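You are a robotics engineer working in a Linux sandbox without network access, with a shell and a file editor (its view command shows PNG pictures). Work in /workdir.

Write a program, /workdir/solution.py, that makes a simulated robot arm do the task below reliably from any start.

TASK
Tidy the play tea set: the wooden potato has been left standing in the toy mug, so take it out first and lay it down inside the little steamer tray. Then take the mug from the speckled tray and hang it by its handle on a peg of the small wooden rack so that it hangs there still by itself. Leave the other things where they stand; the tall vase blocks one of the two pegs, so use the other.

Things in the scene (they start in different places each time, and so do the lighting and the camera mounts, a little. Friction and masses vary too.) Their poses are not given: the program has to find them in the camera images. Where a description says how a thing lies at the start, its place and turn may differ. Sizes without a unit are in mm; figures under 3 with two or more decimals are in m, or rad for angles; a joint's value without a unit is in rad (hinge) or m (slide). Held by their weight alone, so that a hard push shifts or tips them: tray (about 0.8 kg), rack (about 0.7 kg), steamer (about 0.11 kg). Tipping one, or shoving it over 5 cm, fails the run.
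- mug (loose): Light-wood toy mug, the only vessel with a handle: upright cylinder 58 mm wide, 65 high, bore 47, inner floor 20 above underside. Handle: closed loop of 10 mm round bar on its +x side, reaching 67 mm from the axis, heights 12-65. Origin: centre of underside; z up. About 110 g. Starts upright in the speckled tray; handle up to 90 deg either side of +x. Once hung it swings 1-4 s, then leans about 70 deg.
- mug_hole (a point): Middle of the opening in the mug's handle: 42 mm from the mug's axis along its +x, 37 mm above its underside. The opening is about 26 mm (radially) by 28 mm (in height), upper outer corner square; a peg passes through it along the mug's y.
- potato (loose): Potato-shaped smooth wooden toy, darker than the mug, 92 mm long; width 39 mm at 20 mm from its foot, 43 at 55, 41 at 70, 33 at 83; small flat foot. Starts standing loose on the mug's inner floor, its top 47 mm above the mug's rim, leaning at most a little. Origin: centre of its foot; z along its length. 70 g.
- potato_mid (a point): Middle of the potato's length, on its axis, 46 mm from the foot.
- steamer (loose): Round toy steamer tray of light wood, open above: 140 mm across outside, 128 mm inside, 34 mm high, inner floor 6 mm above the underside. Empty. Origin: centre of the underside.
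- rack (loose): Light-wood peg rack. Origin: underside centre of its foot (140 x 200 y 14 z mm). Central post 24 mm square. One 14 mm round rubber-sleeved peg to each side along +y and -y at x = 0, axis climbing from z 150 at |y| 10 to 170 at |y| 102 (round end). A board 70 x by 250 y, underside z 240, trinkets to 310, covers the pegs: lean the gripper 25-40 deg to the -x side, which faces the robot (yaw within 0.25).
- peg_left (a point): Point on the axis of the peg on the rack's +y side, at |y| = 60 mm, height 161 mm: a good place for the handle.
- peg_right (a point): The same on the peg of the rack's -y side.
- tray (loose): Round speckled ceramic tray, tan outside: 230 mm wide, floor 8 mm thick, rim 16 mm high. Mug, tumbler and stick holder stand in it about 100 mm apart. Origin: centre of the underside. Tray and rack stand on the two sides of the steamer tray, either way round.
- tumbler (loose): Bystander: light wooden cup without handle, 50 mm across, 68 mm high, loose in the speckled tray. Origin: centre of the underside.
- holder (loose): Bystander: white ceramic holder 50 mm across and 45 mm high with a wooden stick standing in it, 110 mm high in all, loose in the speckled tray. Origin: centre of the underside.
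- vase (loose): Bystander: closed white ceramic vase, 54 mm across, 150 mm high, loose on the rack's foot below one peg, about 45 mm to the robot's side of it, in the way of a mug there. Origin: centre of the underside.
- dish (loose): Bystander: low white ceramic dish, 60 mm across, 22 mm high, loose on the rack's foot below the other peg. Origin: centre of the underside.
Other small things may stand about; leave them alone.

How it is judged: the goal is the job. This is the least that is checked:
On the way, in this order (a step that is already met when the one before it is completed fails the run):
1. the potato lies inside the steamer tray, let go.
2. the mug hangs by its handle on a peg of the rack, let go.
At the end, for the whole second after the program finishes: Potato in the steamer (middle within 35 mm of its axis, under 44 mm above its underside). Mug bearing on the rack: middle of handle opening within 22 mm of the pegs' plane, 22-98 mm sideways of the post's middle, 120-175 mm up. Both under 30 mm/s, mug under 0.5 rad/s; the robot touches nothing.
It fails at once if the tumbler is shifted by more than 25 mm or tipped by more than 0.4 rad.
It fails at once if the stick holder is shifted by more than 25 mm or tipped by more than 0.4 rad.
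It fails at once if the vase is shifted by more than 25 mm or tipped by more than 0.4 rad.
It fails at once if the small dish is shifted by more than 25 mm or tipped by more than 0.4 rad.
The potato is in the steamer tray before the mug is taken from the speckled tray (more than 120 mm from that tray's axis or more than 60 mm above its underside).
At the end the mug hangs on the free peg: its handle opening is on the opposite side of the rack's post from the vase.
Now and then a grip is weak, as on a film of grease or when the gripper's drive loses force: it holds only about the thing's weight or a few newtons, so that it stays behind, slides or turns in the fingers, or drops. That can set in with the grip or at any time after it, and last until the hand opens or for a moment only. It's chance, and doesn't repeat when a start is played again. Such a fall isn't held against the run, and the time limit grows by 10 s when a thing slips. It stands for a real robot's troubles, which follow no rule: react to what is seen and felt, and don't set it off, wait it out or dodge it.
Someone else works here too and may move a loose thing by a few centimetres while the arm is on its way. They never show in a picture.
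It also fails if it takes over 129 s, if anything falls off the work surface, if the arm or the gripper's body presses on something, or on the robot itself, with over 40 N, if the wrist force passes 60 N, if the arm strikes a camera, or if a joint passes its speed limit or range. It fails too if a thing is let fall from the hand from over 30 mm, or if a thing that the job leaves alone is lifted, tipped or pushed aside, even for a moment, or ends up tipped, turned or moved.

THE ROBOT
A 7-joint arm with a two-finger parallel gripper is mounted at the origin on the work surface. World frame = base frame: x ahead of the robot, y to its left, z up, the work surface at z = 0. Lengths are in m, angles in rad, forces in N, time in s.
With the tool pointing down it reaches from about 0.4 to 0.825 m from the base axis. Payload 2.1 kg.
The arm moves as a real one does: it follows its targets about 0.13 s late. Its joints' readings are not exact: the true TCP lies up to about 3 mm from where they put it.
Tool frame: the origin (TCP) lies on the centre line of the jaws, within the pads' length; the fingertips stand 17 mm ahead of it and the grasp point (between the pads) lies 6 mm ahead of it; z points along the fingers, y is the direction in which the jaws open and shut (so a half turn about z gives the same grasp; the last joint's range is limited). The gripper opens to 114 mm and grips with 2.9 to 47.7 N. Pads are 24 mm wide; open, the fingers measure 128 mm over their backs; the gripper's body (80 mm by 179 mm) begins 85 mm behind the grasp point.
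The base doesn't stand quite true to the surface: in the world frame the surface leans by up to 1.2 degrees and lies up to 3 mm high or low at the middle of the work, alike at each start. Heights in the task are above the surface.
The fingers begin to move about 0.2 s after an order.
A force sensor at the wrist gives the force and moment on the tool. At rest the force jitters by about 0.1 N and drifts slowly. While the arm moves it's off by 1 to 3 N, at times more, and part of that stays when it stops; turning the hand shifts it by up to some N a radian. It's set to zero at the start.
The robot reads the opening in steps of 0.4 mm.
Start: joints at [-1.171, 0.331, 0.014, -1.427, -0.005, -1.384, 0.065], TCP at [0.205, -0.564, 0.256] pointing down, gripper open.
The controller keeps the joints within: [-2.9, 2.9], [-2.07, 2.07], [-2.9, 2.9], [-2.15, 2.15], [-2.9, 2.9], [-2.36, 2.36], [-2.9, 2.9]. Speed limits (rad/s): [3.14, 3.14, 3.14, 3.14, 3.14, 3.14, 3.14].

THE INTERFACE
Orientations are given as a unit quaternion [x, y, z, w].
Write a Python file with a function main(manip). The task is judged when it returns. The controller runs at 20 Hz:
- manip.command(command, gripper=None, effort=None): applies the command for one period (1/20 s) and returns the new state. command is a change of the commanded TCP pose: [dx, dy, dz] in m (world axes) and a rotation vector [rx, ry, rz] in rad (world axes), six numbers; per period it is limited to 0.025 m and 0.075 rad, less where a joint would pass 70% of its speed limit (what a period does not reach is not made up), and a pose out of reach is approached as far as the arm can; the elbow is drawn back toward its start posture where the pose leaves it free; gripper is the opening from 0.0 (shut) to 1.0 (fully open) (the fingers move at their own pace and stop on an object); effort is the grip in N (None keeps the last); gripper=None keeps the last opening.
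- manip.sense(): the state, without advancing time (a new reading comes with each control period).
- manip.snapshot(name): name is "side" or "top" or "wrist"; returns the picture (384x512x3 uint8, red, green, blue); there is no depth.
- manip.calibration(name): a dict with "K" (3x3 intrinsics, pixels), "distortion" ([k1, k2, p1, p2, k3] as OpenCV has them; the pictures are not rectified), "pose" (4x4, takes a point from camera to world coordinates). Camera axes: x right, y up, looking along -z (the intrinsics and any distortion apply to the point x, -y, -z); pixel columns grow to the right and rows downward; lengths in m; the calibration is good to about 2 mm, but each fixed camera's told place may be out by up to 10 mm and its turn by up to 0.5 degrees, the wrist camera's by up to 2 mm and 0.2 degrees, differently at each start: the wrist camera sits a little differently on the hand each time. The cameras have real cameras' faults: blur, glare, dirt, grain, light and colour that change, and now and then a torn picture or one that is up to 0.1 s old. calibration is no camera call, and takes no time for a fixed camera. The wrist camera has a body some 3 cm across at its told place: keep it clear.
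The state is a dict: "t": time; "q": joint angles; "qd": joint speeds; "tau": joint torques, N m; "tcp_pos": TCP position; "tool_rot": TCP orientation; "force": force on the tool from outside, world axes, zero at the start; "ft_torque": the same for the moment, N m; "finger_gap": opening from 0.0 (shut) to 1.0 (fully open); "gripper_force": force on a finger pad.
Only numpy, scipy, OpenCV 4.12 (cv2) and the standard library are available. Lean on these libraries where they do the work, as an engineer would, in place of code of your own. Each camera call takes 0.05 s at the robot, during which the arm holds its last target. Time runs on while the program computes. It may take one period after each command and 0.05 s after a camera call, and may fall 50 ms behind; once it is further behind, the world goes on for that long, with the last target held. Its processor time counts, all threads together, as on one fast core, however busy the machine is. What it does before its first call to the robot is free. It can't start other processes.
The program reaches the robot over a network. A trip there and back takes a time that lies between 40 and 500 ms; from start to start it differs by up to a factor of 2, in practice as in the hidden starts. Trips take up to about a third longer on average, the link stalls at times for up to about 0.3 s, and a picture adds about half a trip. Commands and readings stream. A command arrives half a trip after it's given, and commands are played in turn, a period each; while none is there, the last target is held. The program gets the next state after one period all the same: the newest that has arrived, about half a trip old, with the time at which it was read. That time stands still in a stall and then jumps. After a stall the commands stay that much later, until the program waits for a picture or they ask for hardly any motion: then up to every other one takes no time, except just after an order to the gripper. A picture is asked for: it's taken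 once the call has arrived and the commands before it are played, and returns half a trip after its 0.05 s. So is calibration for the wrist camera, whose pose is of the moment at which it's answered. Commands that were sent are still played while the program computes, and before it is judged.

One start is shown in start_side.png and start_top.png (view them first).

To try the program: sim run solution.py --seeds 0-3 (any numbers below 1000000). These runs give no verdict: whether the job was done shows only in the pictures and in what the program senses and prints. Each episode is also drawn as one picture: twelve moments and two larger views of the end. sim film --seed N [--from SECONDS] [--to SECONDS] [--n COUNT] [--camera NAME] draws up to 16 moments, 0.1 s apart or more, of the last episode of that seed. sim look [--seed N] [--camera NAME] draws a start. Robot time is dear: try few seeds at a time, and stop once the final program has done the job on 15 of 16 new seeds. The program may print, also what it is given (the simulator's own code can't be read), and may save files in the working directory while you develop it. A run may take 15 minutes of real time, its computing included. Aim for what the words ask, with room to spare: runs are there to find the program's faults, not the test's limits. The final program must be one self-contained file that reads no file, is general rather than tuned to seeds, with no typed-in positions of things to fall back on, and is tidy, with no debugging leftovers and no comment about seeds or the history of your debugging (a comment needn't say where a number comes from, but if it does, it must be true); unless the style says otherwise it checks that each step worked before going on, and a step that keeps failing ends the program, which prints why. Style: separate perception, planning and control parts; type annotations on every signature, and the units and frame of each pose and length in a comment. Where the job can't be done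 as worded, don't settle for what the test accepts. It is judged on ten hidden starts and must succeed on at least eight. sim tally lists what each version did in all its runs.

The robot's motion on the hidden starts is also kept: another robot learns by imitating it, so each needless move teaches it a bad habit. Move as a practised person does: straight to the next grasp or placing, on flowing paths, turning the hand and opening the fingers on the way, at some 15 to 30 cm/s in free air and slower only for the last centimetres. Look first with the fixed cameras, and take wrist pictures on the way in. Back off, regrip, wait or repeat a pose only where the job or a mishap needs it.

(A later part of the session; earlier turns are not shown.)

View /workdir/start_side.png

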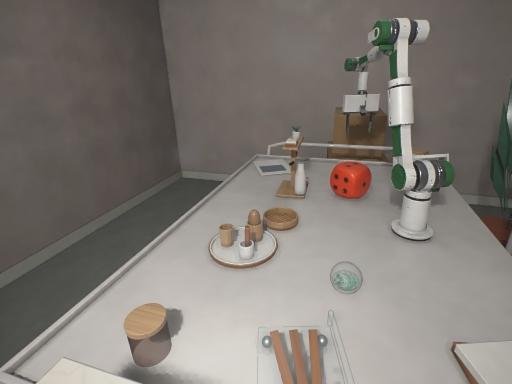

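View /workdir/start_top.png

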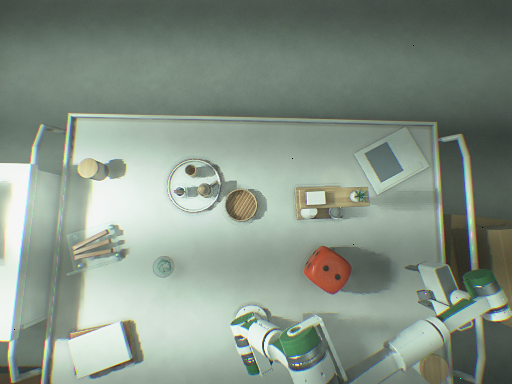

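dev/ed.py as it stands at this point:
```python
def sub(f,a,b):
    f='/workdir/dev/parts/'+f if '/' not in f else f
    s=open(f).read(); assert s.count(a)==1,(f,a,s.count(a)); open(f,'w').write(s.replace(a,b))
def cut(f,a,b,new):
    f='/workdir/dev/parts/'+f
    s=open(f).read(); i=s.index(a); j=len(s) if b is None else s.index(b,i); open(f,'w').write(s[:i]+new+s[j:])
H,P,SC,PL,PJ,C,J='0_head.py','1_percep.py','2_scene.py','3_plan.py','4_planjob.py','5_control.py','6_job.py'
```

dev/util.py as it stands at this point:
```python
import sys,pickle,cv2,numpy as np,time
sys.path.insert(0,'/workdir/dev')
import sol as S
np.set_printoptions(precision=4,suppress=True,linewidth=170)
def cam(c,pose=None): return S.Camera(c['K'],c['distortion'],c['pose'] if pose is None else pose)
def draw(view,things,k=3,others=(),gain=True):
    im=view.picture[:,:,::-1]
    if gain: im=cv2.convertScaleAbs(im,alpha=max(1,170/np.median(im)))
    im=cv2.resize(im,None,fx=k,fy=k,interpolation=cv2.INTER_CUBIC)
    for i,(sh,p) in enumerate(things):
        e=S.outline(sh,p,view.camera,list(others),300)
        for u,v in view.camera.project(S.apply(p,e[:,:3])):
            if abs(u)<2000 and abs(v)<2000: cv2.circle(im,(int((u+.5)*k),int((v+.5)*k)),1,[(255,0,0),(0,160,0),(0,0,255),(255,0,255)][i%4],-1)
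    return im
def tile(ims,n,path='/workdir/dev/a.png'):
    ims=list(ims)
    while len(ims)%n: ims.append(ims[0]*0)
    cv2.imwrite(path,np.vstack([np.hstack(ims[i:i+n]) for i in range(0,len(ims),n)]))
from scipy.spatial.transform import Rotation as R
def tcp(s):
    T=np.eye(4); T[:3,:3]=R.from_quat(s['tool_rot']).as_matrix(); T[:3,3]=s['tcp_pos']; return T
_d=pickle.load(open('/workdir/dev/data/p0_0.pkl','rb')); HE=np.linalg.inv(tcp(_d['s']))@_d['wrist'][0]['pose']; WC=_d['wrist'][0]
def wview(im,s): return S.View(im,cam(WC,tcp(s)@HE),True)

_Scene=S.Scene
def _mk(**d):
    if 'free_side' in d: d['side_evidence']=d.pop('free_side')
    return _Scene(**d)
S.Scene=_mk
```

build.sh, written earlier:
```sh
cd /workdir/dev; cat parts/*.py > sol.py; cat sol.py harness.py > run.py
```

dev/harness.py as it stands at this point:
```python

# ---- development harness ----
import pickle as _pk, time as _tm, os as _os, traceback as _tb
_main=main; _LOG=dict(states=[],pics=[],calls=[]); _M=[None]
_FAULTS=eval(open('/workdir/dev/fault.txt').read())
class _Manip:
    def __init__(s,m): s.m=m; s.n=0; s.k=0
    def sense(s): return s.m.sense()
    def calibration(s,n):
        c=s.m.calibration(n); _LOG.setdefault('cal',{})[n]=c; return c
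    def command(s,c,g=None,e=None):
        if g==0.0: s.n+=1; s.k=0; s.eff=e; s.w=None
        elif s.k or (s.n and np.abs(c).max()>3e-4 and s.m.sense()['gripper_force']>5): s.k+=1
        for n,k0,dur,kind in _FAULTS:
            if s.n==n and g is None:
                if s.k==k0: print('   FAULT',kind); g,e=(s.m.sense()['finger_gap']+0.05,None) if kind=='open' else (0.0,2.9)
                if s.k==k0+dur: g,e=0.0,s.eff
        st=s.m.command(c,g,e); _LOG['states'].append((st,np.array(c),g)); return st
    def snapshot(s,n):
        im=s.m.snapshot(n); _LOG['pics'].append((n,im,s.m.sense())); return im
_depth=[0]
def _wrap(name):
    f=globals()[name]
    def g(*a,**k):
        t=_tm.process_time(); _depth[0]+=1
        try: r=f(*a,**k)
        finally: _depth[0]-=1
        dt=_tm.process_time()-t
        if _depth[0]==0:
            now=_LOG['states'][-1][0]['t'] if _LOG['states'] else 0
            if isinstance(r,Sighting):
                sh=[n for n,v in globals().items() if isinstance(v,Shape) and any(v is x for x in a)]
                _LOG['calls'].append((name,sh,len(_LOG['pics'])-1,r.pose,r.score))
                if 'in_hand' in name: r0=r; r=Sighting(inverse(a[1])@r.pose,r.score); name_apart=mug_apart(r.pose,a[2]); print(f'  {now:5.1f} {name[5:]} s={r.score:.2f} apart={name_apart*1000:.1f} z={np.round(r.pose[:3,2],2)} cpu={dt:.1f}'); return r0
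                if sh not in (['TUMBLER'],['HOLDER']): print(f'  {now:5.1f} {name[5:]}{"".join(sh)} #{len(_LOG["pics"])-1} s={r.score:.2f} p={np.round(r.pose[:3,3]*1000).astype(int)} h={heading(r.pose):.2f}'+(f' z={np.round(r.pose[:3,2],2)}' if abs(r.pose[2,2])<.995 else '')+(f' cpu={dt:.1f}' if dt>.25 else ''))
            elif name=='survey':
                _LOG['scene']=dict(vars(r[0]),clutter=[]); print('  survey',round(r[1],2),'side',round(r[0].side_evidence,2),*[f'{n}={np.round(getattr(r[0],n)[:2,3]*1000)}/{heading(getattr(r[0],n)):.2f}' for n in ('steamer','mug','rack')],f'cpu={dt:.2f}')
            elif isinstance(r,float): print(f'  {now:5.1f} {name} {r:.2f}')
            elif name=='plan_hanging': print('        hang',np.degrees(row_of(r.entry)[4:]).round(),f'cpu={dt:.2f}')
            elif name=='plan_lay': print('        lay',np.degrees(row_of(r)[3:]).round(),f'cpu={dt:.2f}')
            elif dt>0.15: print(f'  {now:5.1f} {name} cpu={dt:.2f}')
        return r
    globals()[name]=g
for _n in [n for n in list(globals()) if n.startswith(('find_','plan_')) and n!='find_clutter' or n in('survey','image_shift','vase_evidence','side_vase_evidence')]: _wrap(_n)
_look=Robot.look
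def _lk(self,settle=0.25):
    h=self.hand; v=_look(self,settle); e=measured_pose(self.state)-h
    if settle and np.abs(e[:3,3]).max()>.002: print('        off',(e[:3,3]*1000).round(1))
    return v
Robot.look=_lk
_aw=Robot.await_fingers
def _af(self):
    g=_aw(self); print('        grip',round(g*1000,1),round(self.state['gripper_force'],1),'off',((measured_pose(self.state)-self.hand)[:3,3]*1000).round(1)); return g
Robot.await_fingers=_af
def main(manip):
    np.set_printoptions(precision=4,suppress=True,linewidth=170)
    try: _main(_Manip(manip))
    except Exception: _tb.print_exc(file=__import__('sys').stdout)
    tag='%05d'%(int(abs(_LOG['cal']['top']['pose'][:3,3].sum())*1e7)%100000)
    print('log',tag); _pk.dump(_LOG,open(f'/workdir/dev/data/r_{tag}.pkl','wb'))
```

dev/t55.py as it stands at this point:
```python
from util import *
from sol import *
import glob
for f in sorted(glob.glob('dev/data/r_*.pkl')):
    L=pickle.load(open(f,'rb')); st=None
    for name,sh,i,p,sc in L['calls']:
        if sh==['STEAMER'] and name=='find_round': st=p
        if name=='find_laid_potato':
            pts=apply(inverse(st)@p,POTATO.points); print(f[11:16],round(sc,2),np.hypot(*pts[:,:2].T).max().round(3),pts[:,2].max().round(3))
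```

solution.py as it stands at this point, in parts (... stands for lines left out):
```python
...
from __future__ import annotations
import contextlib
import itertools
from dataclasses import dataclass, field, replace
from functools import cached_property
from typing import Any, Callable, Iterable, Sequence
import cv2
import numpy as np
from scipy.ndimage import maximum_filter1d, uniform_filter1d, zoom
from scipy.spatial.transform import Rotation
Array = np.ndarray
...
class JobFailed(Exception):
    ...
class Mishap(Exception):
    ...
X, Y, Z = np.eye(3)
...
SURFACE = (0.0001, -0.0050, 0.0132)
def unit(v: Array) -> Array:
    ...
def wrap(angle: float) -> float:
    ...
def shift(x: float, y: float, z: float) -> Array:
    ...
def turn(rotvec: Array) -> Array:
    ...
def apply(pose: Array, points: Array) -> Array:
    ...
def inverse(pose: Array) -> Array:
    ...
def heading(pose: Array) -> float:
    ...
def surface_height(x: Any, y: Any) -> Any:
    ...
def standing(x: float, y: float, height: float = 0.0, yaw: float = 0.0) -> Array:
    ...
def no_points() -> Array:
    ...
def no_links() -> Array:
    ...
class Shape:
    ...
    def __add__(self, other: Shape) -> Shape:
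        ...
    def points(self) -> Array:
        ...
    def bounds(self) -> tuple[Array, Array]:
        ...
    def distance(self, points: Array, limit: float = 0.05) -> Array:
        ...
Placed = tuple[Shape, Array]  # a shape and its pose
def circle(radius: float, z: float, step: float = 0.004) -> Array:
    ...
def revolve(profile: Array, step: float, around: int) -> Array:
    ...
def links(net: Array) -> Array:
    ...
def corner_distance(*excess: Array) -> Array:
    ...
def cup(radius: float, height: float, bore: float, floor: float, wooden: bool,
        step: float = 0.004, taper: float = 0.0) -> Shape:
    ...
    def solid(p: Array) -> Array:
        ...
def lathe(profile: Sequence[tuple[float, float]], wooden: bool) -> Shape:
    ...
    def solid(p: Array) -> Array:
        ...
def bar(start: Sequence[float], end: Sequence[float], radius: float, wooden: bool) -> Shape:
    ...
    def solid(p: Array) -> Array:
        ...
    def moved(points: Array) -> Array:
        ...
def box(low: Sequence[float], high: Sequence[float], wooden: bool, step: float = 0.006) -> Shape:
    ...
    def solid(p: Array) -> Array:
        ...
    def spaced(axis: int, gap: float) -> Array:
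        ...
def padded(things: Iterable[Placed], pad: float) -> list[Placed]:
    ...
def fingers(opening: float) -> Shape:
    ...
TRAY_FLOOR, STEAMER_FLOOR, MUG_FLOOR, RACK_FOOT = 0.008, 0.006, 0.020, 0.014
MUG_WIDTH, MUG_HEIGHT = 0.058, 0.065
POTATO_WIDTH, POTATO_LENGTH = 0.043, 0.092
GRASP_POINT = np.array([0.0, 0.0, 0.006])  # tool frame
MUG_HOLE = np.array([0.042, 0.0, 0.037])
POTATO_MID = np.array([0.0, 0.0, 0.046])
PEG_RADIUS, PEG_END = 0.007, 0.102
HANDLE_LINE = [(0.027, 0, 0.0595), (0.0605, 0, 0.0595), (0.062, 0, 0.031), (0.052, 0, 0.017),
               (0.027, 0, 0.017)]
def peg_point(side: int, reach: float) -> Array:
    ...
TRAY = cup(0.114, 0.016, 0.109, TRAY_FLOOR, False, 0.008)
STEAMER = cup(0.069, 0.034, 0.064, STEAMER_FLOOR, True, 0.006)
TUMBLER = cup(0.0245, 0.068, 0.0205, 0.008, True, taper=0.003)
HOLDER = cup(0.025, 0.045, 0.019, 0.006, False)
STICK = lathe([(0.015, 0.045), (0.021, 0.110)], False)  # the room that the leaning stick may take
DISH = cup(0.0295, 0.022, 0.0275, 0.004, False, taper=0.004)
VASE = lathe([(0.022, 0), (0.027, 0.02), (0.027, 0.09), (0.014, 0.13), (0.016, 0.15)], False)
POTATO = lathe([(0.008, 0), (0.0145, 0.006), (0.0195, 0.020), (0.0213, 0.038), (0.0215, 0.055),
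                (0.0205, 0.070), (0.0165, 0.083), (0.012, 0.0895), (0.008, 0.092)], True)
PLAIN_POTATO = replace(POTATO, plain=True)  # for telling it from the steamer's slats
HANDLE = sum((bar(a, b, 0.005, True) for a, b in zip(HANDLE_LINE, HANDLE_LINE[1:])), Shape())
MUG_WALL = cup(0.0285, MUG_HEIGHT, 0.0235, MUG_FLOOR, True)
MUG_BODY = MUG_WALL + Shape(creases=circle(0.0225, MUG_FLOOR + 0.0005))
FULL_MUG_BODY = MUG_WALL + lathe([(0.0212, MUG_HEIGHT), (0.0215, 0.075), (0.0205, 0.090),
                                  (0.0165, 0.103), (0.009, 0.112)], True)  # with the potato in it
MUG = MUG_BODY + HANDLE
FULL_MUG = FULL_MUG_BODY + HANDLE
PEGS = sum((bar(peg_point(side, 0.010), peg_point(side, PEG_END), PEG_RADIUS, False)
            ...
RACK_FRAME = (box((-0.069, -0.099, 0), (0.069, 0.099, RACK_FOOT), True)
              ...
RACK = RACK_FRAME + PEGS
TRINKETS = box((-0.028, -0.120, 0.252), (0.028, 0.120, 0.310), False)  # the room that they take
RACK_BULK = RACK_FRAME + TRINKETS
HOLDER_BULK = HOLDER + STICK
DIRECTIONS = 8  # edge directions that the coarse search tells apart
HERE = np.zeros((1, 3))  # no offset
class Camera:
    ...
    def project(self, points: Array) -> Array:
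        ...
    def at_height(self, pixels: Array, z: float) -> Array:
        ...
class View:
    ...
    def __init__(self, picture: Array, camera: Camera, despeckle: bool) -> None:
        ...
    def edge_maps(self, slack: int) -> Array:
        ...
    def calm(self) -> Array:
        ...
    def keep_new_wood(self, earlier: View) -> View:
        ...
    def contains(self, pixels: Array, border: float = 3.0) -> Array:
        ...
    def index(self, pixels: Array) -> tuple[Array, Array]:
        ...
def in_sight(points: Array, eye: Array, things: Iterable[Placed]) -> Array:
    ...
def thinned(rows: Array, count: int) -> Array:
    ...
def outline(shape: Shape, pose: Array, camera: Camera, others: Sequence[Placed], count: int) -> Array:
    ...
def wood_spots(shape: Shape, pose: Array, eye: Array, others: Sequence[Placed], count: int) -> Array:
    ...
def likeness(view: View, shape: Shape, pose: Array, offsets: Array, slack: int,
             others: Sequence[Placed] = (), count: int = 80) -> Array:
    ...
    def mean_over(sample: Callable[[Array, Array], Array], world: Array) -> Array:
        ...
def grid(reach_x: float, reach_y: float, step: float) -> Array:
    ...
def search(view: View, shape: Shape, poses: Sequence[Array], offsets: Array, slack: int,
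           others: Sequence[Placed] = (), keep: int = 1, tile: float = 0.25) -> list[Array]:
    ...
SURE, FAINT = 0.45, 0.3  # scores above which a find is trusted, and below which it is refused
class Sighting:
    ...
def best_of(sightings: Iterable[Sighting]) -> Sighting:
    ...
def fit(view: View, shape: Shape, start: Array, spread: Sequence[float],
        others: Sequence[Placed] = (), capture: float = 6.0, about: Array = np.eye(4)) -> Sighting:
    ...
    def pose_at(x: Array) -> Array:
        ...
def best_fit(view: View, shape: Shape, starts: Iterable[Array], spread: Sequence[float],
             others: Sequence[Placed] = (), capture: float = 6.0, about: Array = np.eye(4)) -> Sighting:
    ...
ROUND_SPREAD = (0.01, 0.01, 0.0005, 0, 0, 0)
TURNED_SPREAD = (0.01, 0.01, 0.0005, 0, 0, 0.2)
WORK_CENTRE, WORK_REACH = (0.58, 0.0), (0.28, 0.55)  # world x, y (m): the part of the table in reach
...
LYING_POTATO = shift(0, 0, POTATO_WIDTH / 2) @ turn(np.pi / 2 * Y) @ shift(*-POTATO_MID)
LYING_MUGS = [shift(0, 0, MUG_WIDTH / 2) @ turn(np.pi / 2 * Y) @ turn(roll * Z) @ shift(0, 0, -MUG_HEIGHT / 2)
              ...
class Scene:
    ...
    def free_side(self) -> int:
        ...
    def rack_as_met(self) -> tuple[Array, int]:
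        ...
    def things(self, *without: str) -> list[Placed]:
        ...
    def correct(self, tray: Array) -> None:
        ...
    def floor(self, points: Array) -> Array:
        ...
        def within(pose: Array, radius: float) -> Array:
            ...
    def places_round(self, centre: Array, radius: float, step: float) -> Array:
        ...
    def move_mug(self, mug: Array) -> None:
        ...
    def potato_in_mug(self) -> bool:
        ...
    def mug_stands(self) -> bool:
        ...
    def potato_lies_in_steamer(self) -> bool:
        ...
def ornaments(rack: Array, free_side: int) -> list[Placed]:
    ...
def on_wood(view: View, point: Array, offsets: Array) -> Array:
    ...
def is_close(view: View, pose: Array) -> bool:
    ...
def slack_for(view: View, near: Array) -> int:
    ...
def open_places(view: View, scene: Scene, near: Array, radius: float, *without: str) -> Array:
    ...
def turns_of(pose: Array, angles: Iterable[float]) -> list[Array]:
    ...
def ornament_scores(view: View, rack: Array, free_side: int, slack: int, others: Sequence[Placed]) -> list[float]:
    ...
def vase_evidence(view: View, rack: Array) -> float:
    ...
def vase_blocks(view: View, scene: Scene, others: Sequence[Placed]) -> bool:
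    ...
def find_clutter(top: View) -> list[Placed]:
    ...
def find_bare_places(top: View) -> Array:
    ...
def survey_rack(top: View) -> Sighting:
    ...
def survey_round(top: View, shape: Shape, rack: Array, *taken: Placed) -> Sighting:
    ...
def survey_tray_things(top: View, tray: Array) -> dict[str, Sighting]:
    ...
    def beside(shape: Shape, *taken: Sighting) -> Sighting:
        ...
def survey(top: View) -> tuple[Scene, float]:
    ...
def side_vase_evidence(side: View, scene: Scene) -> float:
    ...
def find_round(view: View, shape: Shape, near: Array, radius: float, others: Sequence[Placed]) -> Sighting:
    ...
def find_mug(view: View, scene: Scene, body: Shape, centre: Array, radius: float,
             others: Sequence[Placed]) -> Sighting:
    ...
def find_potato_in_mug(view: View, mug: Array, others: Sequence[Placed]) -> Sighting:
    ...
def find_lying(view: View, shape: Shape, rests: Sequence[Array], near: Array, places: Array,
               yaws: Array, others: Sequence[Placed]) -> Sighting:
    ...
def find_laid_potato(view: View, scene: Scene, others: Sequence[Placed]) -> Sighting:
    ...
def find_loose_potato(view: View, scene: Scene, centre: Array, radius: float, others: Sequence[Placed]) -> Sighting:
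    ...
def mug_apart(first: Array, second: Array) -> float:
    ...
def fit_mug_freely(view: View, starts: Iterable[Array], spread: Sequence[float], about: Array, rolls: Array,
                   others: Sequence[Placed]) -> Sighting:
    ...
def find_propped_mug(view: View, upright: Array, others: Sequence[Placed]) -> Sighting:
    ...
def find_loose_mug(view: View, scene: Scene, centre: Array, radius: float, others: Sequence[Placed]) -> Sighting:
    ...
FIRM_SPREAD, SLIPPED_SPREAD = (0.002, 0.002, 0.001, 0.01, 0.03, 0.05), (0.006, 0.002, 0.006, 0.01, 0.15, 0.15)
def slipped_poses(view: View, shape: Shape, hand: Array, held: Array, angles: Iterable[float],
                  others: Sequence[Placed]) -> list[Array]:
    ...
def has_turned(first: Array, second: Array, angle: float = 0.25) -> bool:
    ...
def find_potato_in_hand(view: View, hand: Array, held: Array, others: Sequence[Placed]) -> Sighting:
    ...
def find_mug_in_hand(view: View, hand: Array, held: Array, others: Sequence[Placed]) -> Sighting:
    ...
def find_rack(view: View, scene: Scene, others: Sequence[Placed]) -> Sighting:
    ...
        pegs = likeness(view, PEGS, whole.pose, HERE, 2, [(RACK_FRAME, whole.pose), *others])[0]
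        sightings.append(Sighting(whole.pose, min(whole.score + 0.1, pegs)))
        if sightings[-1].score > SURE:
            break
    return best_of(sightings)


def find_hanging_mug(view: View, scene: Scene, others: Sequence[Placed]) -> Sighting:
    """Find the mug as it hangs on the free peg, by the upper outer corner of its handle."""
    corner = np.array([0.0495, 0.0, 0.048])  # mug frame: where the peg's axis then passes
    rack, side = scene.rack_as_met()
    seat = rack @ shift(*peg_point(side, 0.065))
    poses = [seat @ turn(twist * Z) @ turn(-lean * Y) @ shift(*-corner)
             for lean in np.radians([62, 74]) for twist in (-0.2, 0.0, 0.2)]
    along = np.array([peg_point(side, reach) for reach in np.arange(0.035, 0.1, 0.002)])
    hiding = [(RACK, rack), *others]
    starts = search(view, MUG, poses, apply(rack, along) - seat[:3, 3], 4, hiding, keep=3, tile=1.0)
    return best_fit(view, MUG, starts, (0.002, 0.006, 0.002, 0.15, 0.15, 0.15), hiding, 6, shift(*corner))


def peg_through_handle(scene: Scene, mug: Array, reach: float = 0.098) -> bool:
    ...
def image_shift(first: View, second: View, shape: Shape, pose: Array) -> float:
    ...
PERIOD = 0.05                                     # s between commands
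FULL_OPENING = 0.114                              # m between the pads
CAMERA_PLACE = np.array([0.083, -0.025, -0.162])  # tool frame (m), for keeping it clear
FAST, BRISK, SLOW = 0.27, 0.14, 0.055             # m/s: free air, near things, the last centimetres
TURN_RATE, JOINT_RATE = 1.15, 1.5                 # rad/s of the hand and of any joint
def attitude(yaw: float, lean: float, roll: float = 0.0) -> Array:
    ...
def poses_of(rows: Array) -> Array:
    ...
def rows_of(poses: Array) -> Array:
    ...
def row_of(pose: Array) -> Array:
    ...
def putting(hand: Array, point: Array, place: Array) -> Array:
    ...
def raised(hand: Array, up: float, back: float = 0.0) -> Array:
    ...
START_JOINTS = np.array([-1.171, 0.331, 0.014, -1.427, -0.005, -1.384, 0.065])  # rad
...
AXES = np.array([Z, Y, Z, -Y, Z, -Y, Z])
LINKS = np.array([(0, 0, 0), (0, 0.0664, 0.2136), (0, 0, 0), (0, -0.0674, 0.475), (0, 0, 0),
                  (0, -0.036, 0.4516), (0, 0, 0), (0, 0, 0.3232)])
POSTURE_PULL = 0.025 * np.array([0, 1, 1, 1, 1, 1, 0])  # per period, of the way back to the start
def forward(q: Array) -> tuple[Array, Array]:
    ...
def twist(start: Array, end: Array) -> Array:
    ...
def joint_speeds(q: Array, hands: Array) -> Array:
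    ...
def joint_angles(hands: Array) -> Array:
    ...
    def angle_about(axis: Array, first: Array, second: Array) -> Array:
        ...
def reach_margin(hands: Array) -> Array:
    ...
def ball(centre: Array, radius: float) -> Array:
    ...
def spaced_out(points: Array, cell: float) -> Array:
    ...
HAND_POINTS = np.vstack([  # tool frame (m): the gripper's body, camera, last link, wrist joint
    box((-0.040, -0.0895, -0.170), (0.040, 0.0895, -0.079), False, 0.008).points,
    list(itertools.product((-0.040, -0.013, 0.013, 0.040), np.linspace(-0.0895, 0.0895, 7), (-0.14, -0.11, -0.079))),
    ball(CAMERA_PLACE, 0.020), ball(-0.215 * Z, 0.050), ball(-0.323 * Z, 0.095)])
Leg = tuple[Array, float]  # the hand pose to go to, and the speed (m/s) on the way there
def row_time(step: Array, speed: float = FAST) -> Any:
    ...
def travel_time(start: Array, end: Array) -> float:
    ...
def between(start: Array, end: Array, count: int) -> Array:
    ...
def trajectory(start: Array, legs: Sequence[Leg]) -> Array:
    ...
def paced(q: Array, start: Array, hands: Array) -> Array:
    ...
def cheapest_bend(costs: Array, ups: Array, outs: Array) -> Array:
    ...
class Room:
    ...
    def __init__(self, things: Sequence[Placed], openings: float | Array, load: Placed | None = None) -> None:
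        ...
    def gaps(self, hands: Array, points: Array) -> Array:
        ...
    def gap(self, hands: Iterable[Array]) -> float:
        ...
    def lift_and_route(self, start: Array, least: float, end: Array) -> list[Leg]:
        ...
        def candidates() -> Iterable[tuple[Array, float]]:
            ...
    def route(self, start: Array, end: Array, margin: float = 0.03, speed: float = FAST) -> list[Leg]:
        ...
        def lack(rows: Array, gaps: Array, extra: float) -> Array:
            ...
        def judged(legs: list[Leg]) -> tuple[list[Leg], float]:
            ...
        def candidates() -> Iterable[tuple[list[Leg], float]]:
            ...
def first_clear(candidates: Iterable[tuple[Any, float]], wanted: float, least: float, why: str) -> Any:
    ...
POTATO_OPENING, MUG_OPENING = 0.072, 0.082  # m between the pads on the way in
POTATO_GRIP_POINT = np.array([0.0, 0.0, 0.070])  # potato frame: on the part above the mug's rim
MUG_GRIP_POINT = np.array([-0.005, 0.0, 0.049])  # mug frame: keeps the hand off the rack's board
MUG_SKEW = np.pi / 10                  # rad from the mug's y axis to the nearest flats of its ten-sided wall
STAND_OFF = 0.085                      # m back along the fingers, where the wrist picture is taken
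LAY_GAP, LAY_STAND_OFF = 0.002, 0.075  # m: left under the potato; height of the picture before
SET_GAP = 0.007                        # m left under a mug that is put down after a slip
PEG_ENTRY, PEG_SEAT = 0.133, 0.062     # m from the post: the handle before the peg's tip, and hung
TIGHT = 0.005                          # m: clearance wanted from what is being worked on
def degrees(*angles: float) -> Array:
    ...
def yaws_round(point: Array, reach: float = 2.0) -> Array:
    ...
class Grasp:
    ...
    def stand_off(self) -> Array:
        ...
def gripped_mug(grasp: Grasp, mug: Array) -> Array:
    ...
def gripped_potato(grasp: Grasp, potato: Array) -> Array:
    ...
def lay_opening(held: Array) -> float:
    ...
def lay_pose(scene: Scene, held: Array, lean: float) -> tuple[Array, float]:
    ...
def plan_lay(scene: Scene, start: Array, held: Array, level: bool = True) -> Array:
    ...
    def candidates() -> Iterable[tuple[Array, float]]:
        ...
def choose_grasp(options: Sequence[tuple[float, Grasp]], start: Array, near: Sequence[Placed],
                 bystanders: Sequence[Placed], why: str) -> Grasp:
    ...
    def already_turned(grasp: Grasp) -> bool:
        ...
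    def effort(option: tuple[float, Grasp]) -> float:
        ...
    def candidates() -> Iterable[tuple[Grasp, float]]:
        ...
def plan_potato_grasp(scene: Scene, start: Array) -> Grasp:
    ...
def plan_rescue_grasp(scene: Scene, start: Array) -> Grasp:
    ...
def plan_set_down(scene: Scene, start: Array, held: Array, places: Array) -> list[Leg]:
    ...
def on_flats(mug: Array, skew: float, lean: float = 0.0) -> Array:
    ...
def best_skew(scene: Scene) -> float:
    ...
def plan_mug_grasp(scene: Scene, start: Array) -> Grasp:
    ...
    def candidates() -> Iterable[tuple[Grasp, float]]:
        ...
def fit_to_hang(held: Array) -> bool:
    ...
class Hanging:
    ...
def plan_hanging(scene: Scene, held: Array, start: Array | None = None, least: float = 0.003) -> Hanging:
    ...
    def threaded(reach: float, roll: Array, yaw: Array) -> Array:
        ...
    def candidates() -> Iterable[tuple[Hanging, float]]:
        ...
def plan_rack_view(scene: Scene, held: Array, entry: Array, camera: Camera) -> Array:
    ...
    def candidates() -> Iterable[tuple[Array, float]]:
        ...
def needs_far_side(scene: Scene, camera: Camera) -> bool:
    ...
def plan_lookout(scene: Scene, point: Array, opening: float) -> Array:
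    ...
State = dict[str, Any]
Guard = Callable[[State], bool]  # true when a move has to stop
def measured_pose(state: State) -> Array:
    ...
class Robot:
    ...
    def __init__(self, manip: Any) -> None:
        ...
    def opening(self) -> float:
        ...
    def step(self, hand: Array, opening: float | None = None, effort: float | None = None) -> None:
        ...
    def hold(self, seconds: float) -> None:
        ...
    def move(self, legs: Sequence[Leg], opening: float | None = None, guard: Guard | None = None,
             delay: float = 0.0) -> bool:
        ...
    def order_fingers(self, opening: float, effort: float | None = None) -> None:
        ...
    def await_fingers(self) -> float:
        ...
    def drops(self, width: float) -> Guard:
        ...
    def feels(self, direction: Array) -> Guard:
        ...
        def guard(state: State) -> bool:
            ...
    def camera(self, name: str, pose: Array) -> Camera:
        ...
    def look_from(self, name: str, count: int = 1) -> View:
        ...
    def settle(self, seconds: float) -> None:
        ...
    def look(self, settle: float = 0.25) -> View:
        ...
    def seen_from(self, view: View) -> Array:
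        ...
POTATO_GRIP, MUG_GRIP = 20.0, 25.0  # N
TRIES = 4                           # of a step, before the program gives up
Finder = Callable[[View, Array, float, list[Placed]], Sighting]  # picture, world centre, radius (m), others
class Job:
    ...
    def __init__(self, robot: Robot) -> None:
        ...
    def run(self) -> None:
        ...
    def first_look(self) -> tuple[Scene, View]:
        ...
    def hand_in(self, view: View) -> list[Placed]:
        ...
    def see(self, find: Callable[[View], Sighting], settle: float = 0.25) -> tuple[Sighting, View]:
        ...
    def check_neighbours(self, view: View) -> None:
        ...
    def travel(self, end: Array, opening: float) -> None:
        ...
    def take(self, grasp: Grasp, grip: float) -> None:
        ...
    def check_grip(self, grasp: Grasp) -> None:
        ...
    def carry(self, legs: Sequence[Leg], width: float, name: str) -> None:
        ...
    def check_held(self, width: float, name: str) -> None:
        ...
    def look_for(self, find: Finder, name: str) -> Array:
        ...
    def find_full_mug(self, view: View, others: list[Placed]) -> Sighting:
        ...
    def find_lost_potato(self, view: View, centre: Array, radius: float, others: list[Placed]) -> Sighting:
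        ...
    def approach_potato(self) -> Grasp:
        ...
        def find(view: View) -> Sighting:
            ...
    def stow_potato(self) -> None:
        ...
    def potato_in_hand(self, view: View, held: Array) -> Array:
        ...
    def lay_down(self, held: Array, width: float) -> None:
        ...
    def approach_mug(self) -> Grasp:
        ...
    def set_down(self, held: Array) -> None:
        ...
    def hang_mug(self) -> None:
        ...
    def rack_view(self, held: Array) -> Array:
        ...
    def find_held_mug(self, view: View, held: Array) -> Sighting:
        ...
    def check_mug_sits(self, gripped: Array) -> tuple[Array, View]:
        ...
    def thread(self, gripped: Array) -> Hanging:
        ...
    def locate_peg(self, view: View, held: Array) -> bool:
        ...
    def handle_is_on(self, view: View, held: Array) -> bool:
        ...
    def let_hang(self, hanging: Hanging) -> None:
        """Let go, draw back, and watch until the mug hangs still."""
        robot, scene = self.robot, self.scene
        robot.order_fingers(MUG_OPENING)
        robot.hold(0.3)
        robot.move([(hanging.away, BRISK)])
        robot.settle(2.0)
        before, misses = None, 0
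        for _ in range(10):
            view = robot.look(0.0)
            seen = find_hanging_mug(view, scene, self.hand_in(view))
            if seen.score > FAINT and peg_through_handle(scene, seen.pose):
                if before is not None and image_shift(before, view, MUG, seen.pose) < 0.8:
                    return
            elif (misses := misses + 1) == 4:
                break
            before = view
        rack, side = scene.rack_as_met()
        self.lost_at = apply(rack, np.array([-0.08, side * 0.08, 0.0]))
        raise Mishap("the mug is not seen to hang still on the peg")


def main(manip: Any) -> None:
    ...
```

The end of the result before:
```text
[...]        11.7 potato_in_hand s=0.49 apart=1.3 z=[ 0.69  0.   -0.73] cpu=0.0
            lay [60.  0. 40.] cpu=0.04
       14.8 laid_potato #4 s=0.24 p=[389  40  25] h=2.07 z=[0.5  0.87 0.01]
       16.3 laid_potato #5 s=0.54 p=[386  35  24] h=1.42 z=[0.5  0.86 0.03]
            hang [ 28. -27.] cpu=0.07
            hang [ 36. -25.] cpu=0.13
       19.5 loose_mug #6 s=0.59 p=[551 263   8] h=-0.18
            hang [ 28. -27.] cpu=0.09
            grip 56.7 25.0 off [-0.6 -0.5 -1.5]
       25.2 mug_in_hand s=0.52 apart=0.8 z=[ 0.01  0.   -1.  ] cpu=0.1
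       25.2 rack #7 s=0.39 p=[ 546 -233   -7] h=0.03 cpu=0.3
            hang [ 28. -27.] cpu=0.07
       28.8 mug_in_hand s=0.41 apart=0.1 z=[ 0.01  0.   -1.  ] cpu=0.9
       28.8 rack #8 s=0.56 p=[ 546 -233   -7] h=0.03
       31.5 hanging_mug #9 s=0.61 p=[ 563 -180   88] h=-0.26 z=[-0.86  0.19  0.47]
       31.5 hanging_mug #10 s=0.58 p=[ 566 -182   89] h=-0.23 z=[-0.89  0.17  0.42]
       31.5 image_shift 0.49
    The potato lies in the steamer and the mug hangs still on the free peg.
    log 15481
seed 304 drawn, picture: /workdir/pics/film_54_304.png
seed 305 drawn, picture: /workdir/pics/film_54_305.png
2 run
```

```bash
cd /workdir; python3 - <<'E'
import sys; sys.path.insert(0,'dev')
from ed import *
sub('/workdir/dev/harness.py',"if kind=='open' else (0.0,2.9)","if kind=='open' else (0.0,2.9) if kind=='weak' else (s.m.sense()['finger_gap']+kind/114,None)")
E
sh dev/build.sh; echo "[(1,38,6,0.5)]" > dev/fault.txt; sim run dev/run.py --seeds 304; echo "[]" > dev/fault.txt; python3 - <<'E'
import pickle
L=pickle.load(open('dev/data/r_04461.pkl','rb')); print([(round(s['t'],2),round(s['finger_gap']*114,1),round(s['gripper_force'],1)) for s,c,g in L['states'] if 9<s['t']<10.3])
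E
```

```text
seed 304: ran (35.1 s, 2.38 s of it while the program computed)
  peaks (forces smoothed over 0.04 s; joint_speed as a share of its limit): {'wrist_N': 1.7, 'joint_speed': 0.58}
  printed:
      survey 0.57 side 0.27 steamer=[502. 122.]/0.00 mug=[ 556. -108.]/-1.04 rack=[592. 339.]/0.07 cpu=1.25
        3.8 roundTRAY #1 s=0.68 p=[606 -82  -5] h=0.00
        3.8 mugFULL_MUG_BODY #1 s=0.55 p=[ 556 -112    4] h=-1.04
        3.8 potato_in_mug #1 s=0.65 p=[ 556 -112   24] h=-1.04
            lay [-10.   0.  45.] cpu=0.06
            grip 41.9 19.9 off [0.2 0.1 0.2]
       FAULT 0.5
       10.1 roundSTEAMER #2 s=0.60 p=[503 122  -2] h=0.00
       10.1 potato_in_hand s=0.56 apart=3.1 z=[ 0.67 -0.   -0.74] cpu=0.0
            lay [-10.   0.  45.] cpu=0.01
       13.0 laid_potato #3 s=0.43 p=[451 126  20] h=0.13 z=[ 0.99 -0.09  0.05]
            hang [ -0. -41.] cpu=0.03
       15.4 loose_mug #4 s=0.68 p=[ 558 -111    4] h=-1.03
            hang [ -0. -41.] cpu=0.04
       18.1 plan_rack_view cpu=0.38
            grip 56.7 25.0 off [-0.4  0.1  0.3]
       22.1 mug_in_hand s=0.56 apart=3.3 z=[ 0.01 -0.   -1.  ] cpu=0.6
       22.1 rack #5 s=0.76 p=[589 337   2] h=0.06
            hang [  0. -41.] cpu=0.02
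       26.0 mug_in_hand s=0.45 apart=1.2 z=[ 0.01 -0.01 -1.  ] cpu=0.1
       26.0 rack #6 s=0.61 p=[591 336   1] h=0.07
       28.1 hanging_mug #7 s=0.66 p=[614 386 101] h=-0.21 z=[-0.92  0.2   0.34]
       28.1 hanging_mug #8 s=0.66 p=[604 391  96] h=-0.27 z=[-0.85  0.16  0.5 ]
       28.1 image_shift 0.96
       28.1 hanging_mug #9 s=0.67 p=[612 387 100] h=-0.22 z=[-0.91  0.18  0.38]
       28.1 image_shift 0.96
       28.1 hanging_mug #10 s=0.67 p=[610 389 100] h=-0.27 z=[-0.9   0.18  0.4 ]
       28.1 image_shift 0.43
    The potato lies in the steamer and the mug hangs still on the free peg.
    log 04461
seed 304 drawn, picture: /workdir/pics/film_55_304.png
1 run
[(9.05, 41.9, 19.9), (9.1, 41.9, 19.9), (9.12, 41.9, 19.9), (9.17, 41.9, 19.9), (9.22, 41.9, 19.9), (9.28, 41.9, 19.9), (9.33, 41.9, 19.9), (9.41, 41.9, 19.9), (9.46, 41.9, 19.9), (9.5, 41.9, 19.9), (9.55, 41.9, 19.9), (9.61, 41.9, 19.9), (9.66, 41.9, 19.9), (9.69, 41.9, 19.9), (9.72, 41.9, 19.9), (9.78, 41.9, 19.9), (9.82, 41.9, 19.9), (9.88, 41.9, 19.9), (9.95, 42.2, 5.2), (10.0, 42.2, 2.9), (10.05, 42.2, 2.3), (10.07, 42.2, 2.2)]
```

```bash
cd /workdir; python3 - <<'E'
import sys; sys.path.insert(0,'dev')
from util import *
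L=pickle.load(open('dev/data/r_04461.pkl','rb')); print([(round(s['t'],2),g) for s,c,g in L['states'] if g is not None][-2:],L['states'][-1][0]['t'],[round(p[2]['t'],2) for p in L['pics'][7:]])
ims=[]
for n,im,s in L['pics'][7:]:
    o=cv2.resize(cv2.convertScaleAbs(im[90:250,220:360,::-1],alpha=1.8),None,fx=2.6,fy=2.6,interpolation=cv2.INTER_CUBIC)
    for y in range(0,416,52): cv2.line(o,(0,y),(400,y),(255,0,0),1)
    ims.append(o)
tile(ims,4)
E
sim film --seed 304 --from 28.0 --to 35.1 --n 16 --camera wrist
```

View /workdir/dev/a.png

```text
[(18.07, 0.0), (26.77, 0.7192982456140351)] 28.0833 [31.32, 32.07, 32.83, 33.52]
picture: /workdir/pics/part_18_304.png
```

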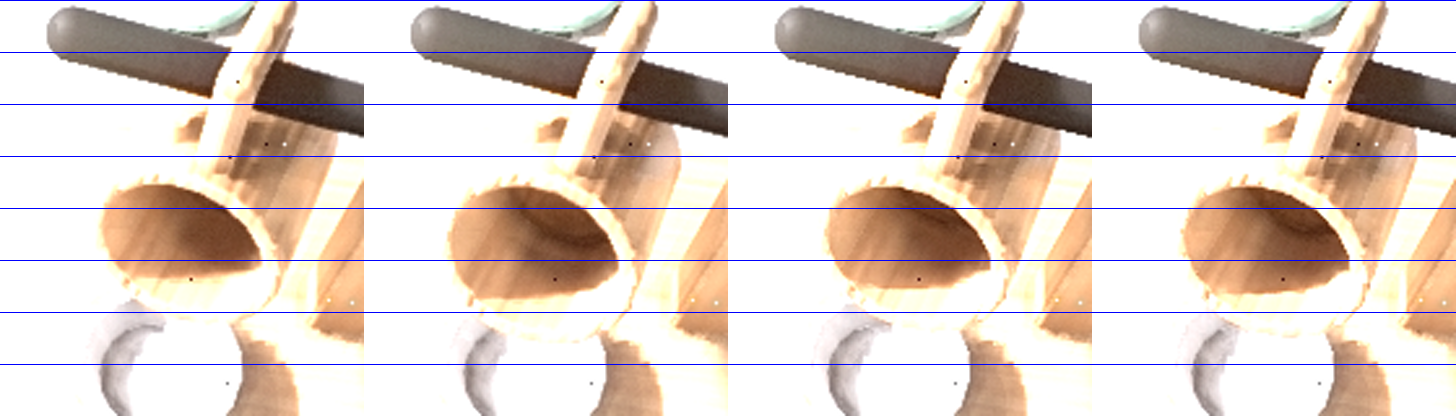

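```bash
cd /workdir; cat > dev/swing.py <<'E'
import subprocess,sys,cv2,numpy as np,os
def frames(seed,t0,n=16):
    f=subprocess.run(f'sim film --seed {seed} --from {t0:.2f} --to {t0+.1*(n-1):.2f} --n {n} --camera wrist',shell=True,capture_output=True,text=True).stdout.split()[-1]
    im=cv2.imread(f); os.remove(f); w=300; h=225
    return [cv2.cvtColor(im[k//4*h+20:k//4*h+h,k%4*w:k%4*w+w],cv2.COLOR_BGR2GRAY) for k in range(n)]
def pp(fr):
    fl=np.array([cv2.calcOpticalFlowFarneback(fr[0],f,None,.5,2,13,3,5,1.1,0) for f in fr])
    g=cv2.blur(np.hypot(cv2.Sobel(fr[0],5,1,0),cv2.Sobel(fr[0],5,0,1)),(7,7)); m=np.hypot(*np.moveaxis(fl.std(0),-1,0))*2**.5*(g>25)
    return np.sort(m[30:150,80:220].ravel())[-150]*512/300   # amplitude in full-size pixels, about degrees
for a in sys.argv[2:]:
    seed,end=a.split(':'); end=float(end)
    print(seed,[round(float(pp(frames(seed,end-1.1-1.0*k,12)[:11])),1) for k in range(int(sys.argv[1]))][::-1],flush=True)
E
time python3 dev/swing.py 5 304:35.1 305:36.8 300:30.52 301:35.32 302:36.58 303:36.24 306:34.5 307:32.72 200:33.32 201:37.0 203:35.74 202:39.95 1007:42.01 9:40.49 102:33.91 100:35 
```

```text
304 [9.7, 6.7, 3.4, 0.8, 0.2]
305 [14.5, 10.7, 6.2, 2.0, 0.2]
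300 [16.6, 9.5, 5.3, 1.6, 0.3]
301 [16.9, 12.3, 9.6, 5.4, 2.3]
302 [8.8, 4.5, 1.1, 0.3, 0.2]
303 [6.5, 3.1, 0.7, 0.4, 0.3]
306 [16.7, 7.7, 4.2, 1.1, 0.2]
307 [26.6, 9.3, 6.3, 4.1, 1.3]
200 [13.1, 8.2, 4.0, 0.5, 0.3]
201 [5.3, 2.8, 0.5, 0.2, 0.1]
203 [9.7, 6.7, 3.4, 0.8, 0.3]
202 [2.9, 0.8, 0.4, 0.3, 0.3]
1007 [10.0, 5.0, 1.4, 0.3, 0.2]
9 [17.5, 8.0, 4.6, 1.1, 0.3]
102 [14.9, 8.3, 5.1, 1.8, 0.8]
Traceback (most recent call last):
  File "/workdir/dev/swing.py", line 12, in <module>
    print(seed,[round(float(pp(frames(seed,end-1.1-1.0*k,12)[:11])),1) for k in range(int(sys.argv[1]))][::-1],flush=True)
                               ~~~~~~^^^^^^^^^^^^^^^^^^^^^^^
  File "/workdir/dev/swing.py", line 5, in frames
    return [cv2.cvtColor(im[k//4*h+20:k//4*h+h,k%4*w:k%4*w+w],cv2.COLOR_BGR2GRAY) for k in range(n)]
            ~~~~~~~~~~~~^^^^^^^^^^^^^^^^^^^^^^^^^^^^^^^^^^^^^^^^^^^^^^^^^^^^^^^^^
cv2.error: OpenCV(4.12.0) /io/opencv/modules/imgproc/src/color.cpp:199: error: (-215:Assertion failed) !_src.empty() in function 'cvtColor'


real	3m9.441s
user	0m22.059s
sys	0m1.655s
```

```bash
cd /workdir; cat > dev/t56.py <<'E'
from util import *
from sol import *
import glob
def sh(first,second,shape,pose):
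    rows, columns = second.index(second.camera.project(apply(pose, shape.points)))
    patch = np.s_[rows.min():rows.max() + 1, columns.min():columns.max() + 1]
    a, b = (cv2.normalize(view.shades[patch][..., 0], None, 0, 255, cv2.NORM_MINMAX, cv2.CV_8U) for view in (first, second))
    flow = cv2.calcOpticalFlowFarneback(a, b, None, 0.5, 3, 21, 3, 5, 1.1, 0); m=np.linalg.norm(flow[rows - rows.min(), columns - columns.min()], axis=1)
    return np.percentile(m,[50,80,90,97]).round(2)
for f in sorted(glob.glob('dev/data/r_*.pkl')):
    L=pickle.load(open(f,'rb')); C=[c for c in L['calls'] if c[0]=='find_hanging_mug' and c[4]>.3]
    for a,b in zip(C,C[1:]):
        va,vb=(wview(*L['pics'][c[2]][1:]) for c in (a,b)); t=L['pics'][b[2]][2]['t']
        print(f[11:16],f'dt{t-L["pics"][a[2]][2]["t"]:.2f} +{t-L["states"][-1][0]["t"]:.1f} med{np.median(vb.picture):.0f}',sh(va,vb,MUG,b[3]),f'fit {np.degrees(np.linalg.norm(twist(a[3],b[3])[3:])):.1f}deg {mug_apart(a[3],b[3])*1000:.1f}mm')
E
python3 dev/t56.py
```

```text
04461 dt0.75 +4.0 med212 [0.96 2.84 4.54 9.71] fit 10.0deg 12.3mm
04461 dt0.77 +4.8 med212 [0.96 2.67 3.46 5.83] fit 7.7deg 9.3mm
04461 dt0.69 +5.4 med212 [0.43 1.35 1.76 3.29] fit 2.0deg 2.5mm
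07209 dt0.72 +4.4 med157 [0.25 2.81 4.86 7.75] fit 8.5deg 7.4mm
15481 dt0.71 +3.7 med132 [0.49 1.24 2.31 3.48] fit 3.5deg 4.0mm
26477 dt0.79 +4.2 med173 [0.08 3.67 4.79 7.86] fit 6.0deg 5.4mm
27022 dt0.82 +5.0 med170 [0.31 0.74 1.01 1.67] fit 1.7deg 2.2mm
35541 dt0.68 +3.8 med174 [0.08 0.4  0.54 0.65] fit 1.0deg 1.2mm
36050 dt0.81 +4.8 med163 [0.21 1.03 1.47 2.36] fit 2.7deg 3.0mm
38598 dt0.55 +3.3 med109 [0.5  0.79 0.99 1.21] fit 1.6deg 1.3mm
39295 dt0.70 +1.4 med165 [ 0.23  7.13 10.04 11.98] fit 17.6deg 17.8mm
41073 dt0.62 +1.2 med170 [0.33 1.   1.31 2.3 ] fit 2.5deg 2.7mm
43109 dt0.58 +3.3 med130 [0.27 0.69 0.96 1.2 ] fit 1.1deg 1.1mm
44656 dt0.76 +4.7 med163 [0.16 0.22 0.27 0.46] fit 0.5deg 0.3mm
56664 dt0.65 +3.5 med132 [0.73 1.01 1.38 1.57] fit 2.8deg 2.5mm
60491 dt0.55 +3.2 med139 [0.15 0.97 1.28 1.84] fit 2.1deg 2.6mm
63341 dt0.75 +3.9 med109 [0.52 1.12 1.44 2.17] fit 2.6deg 3.4mm
74829 dt0.59 +3.4 med147 [0.09 0.14 0.17 0.22] fit 0.4deg 0.5mm
75347 dt0.59 +1.2 med118 [0.22 0.8  0.98 1.44] fit 1.1deg 1.2mm
84047 dt0.91 +5.1 med149 [0.14 0.26 0.42 0.55] fit 0.9deg 1.3mm
99075 dt0.67 +1.3 med141 [0.63 1.03 1.47 2.01] fit 1.6deg 1.7mm
```

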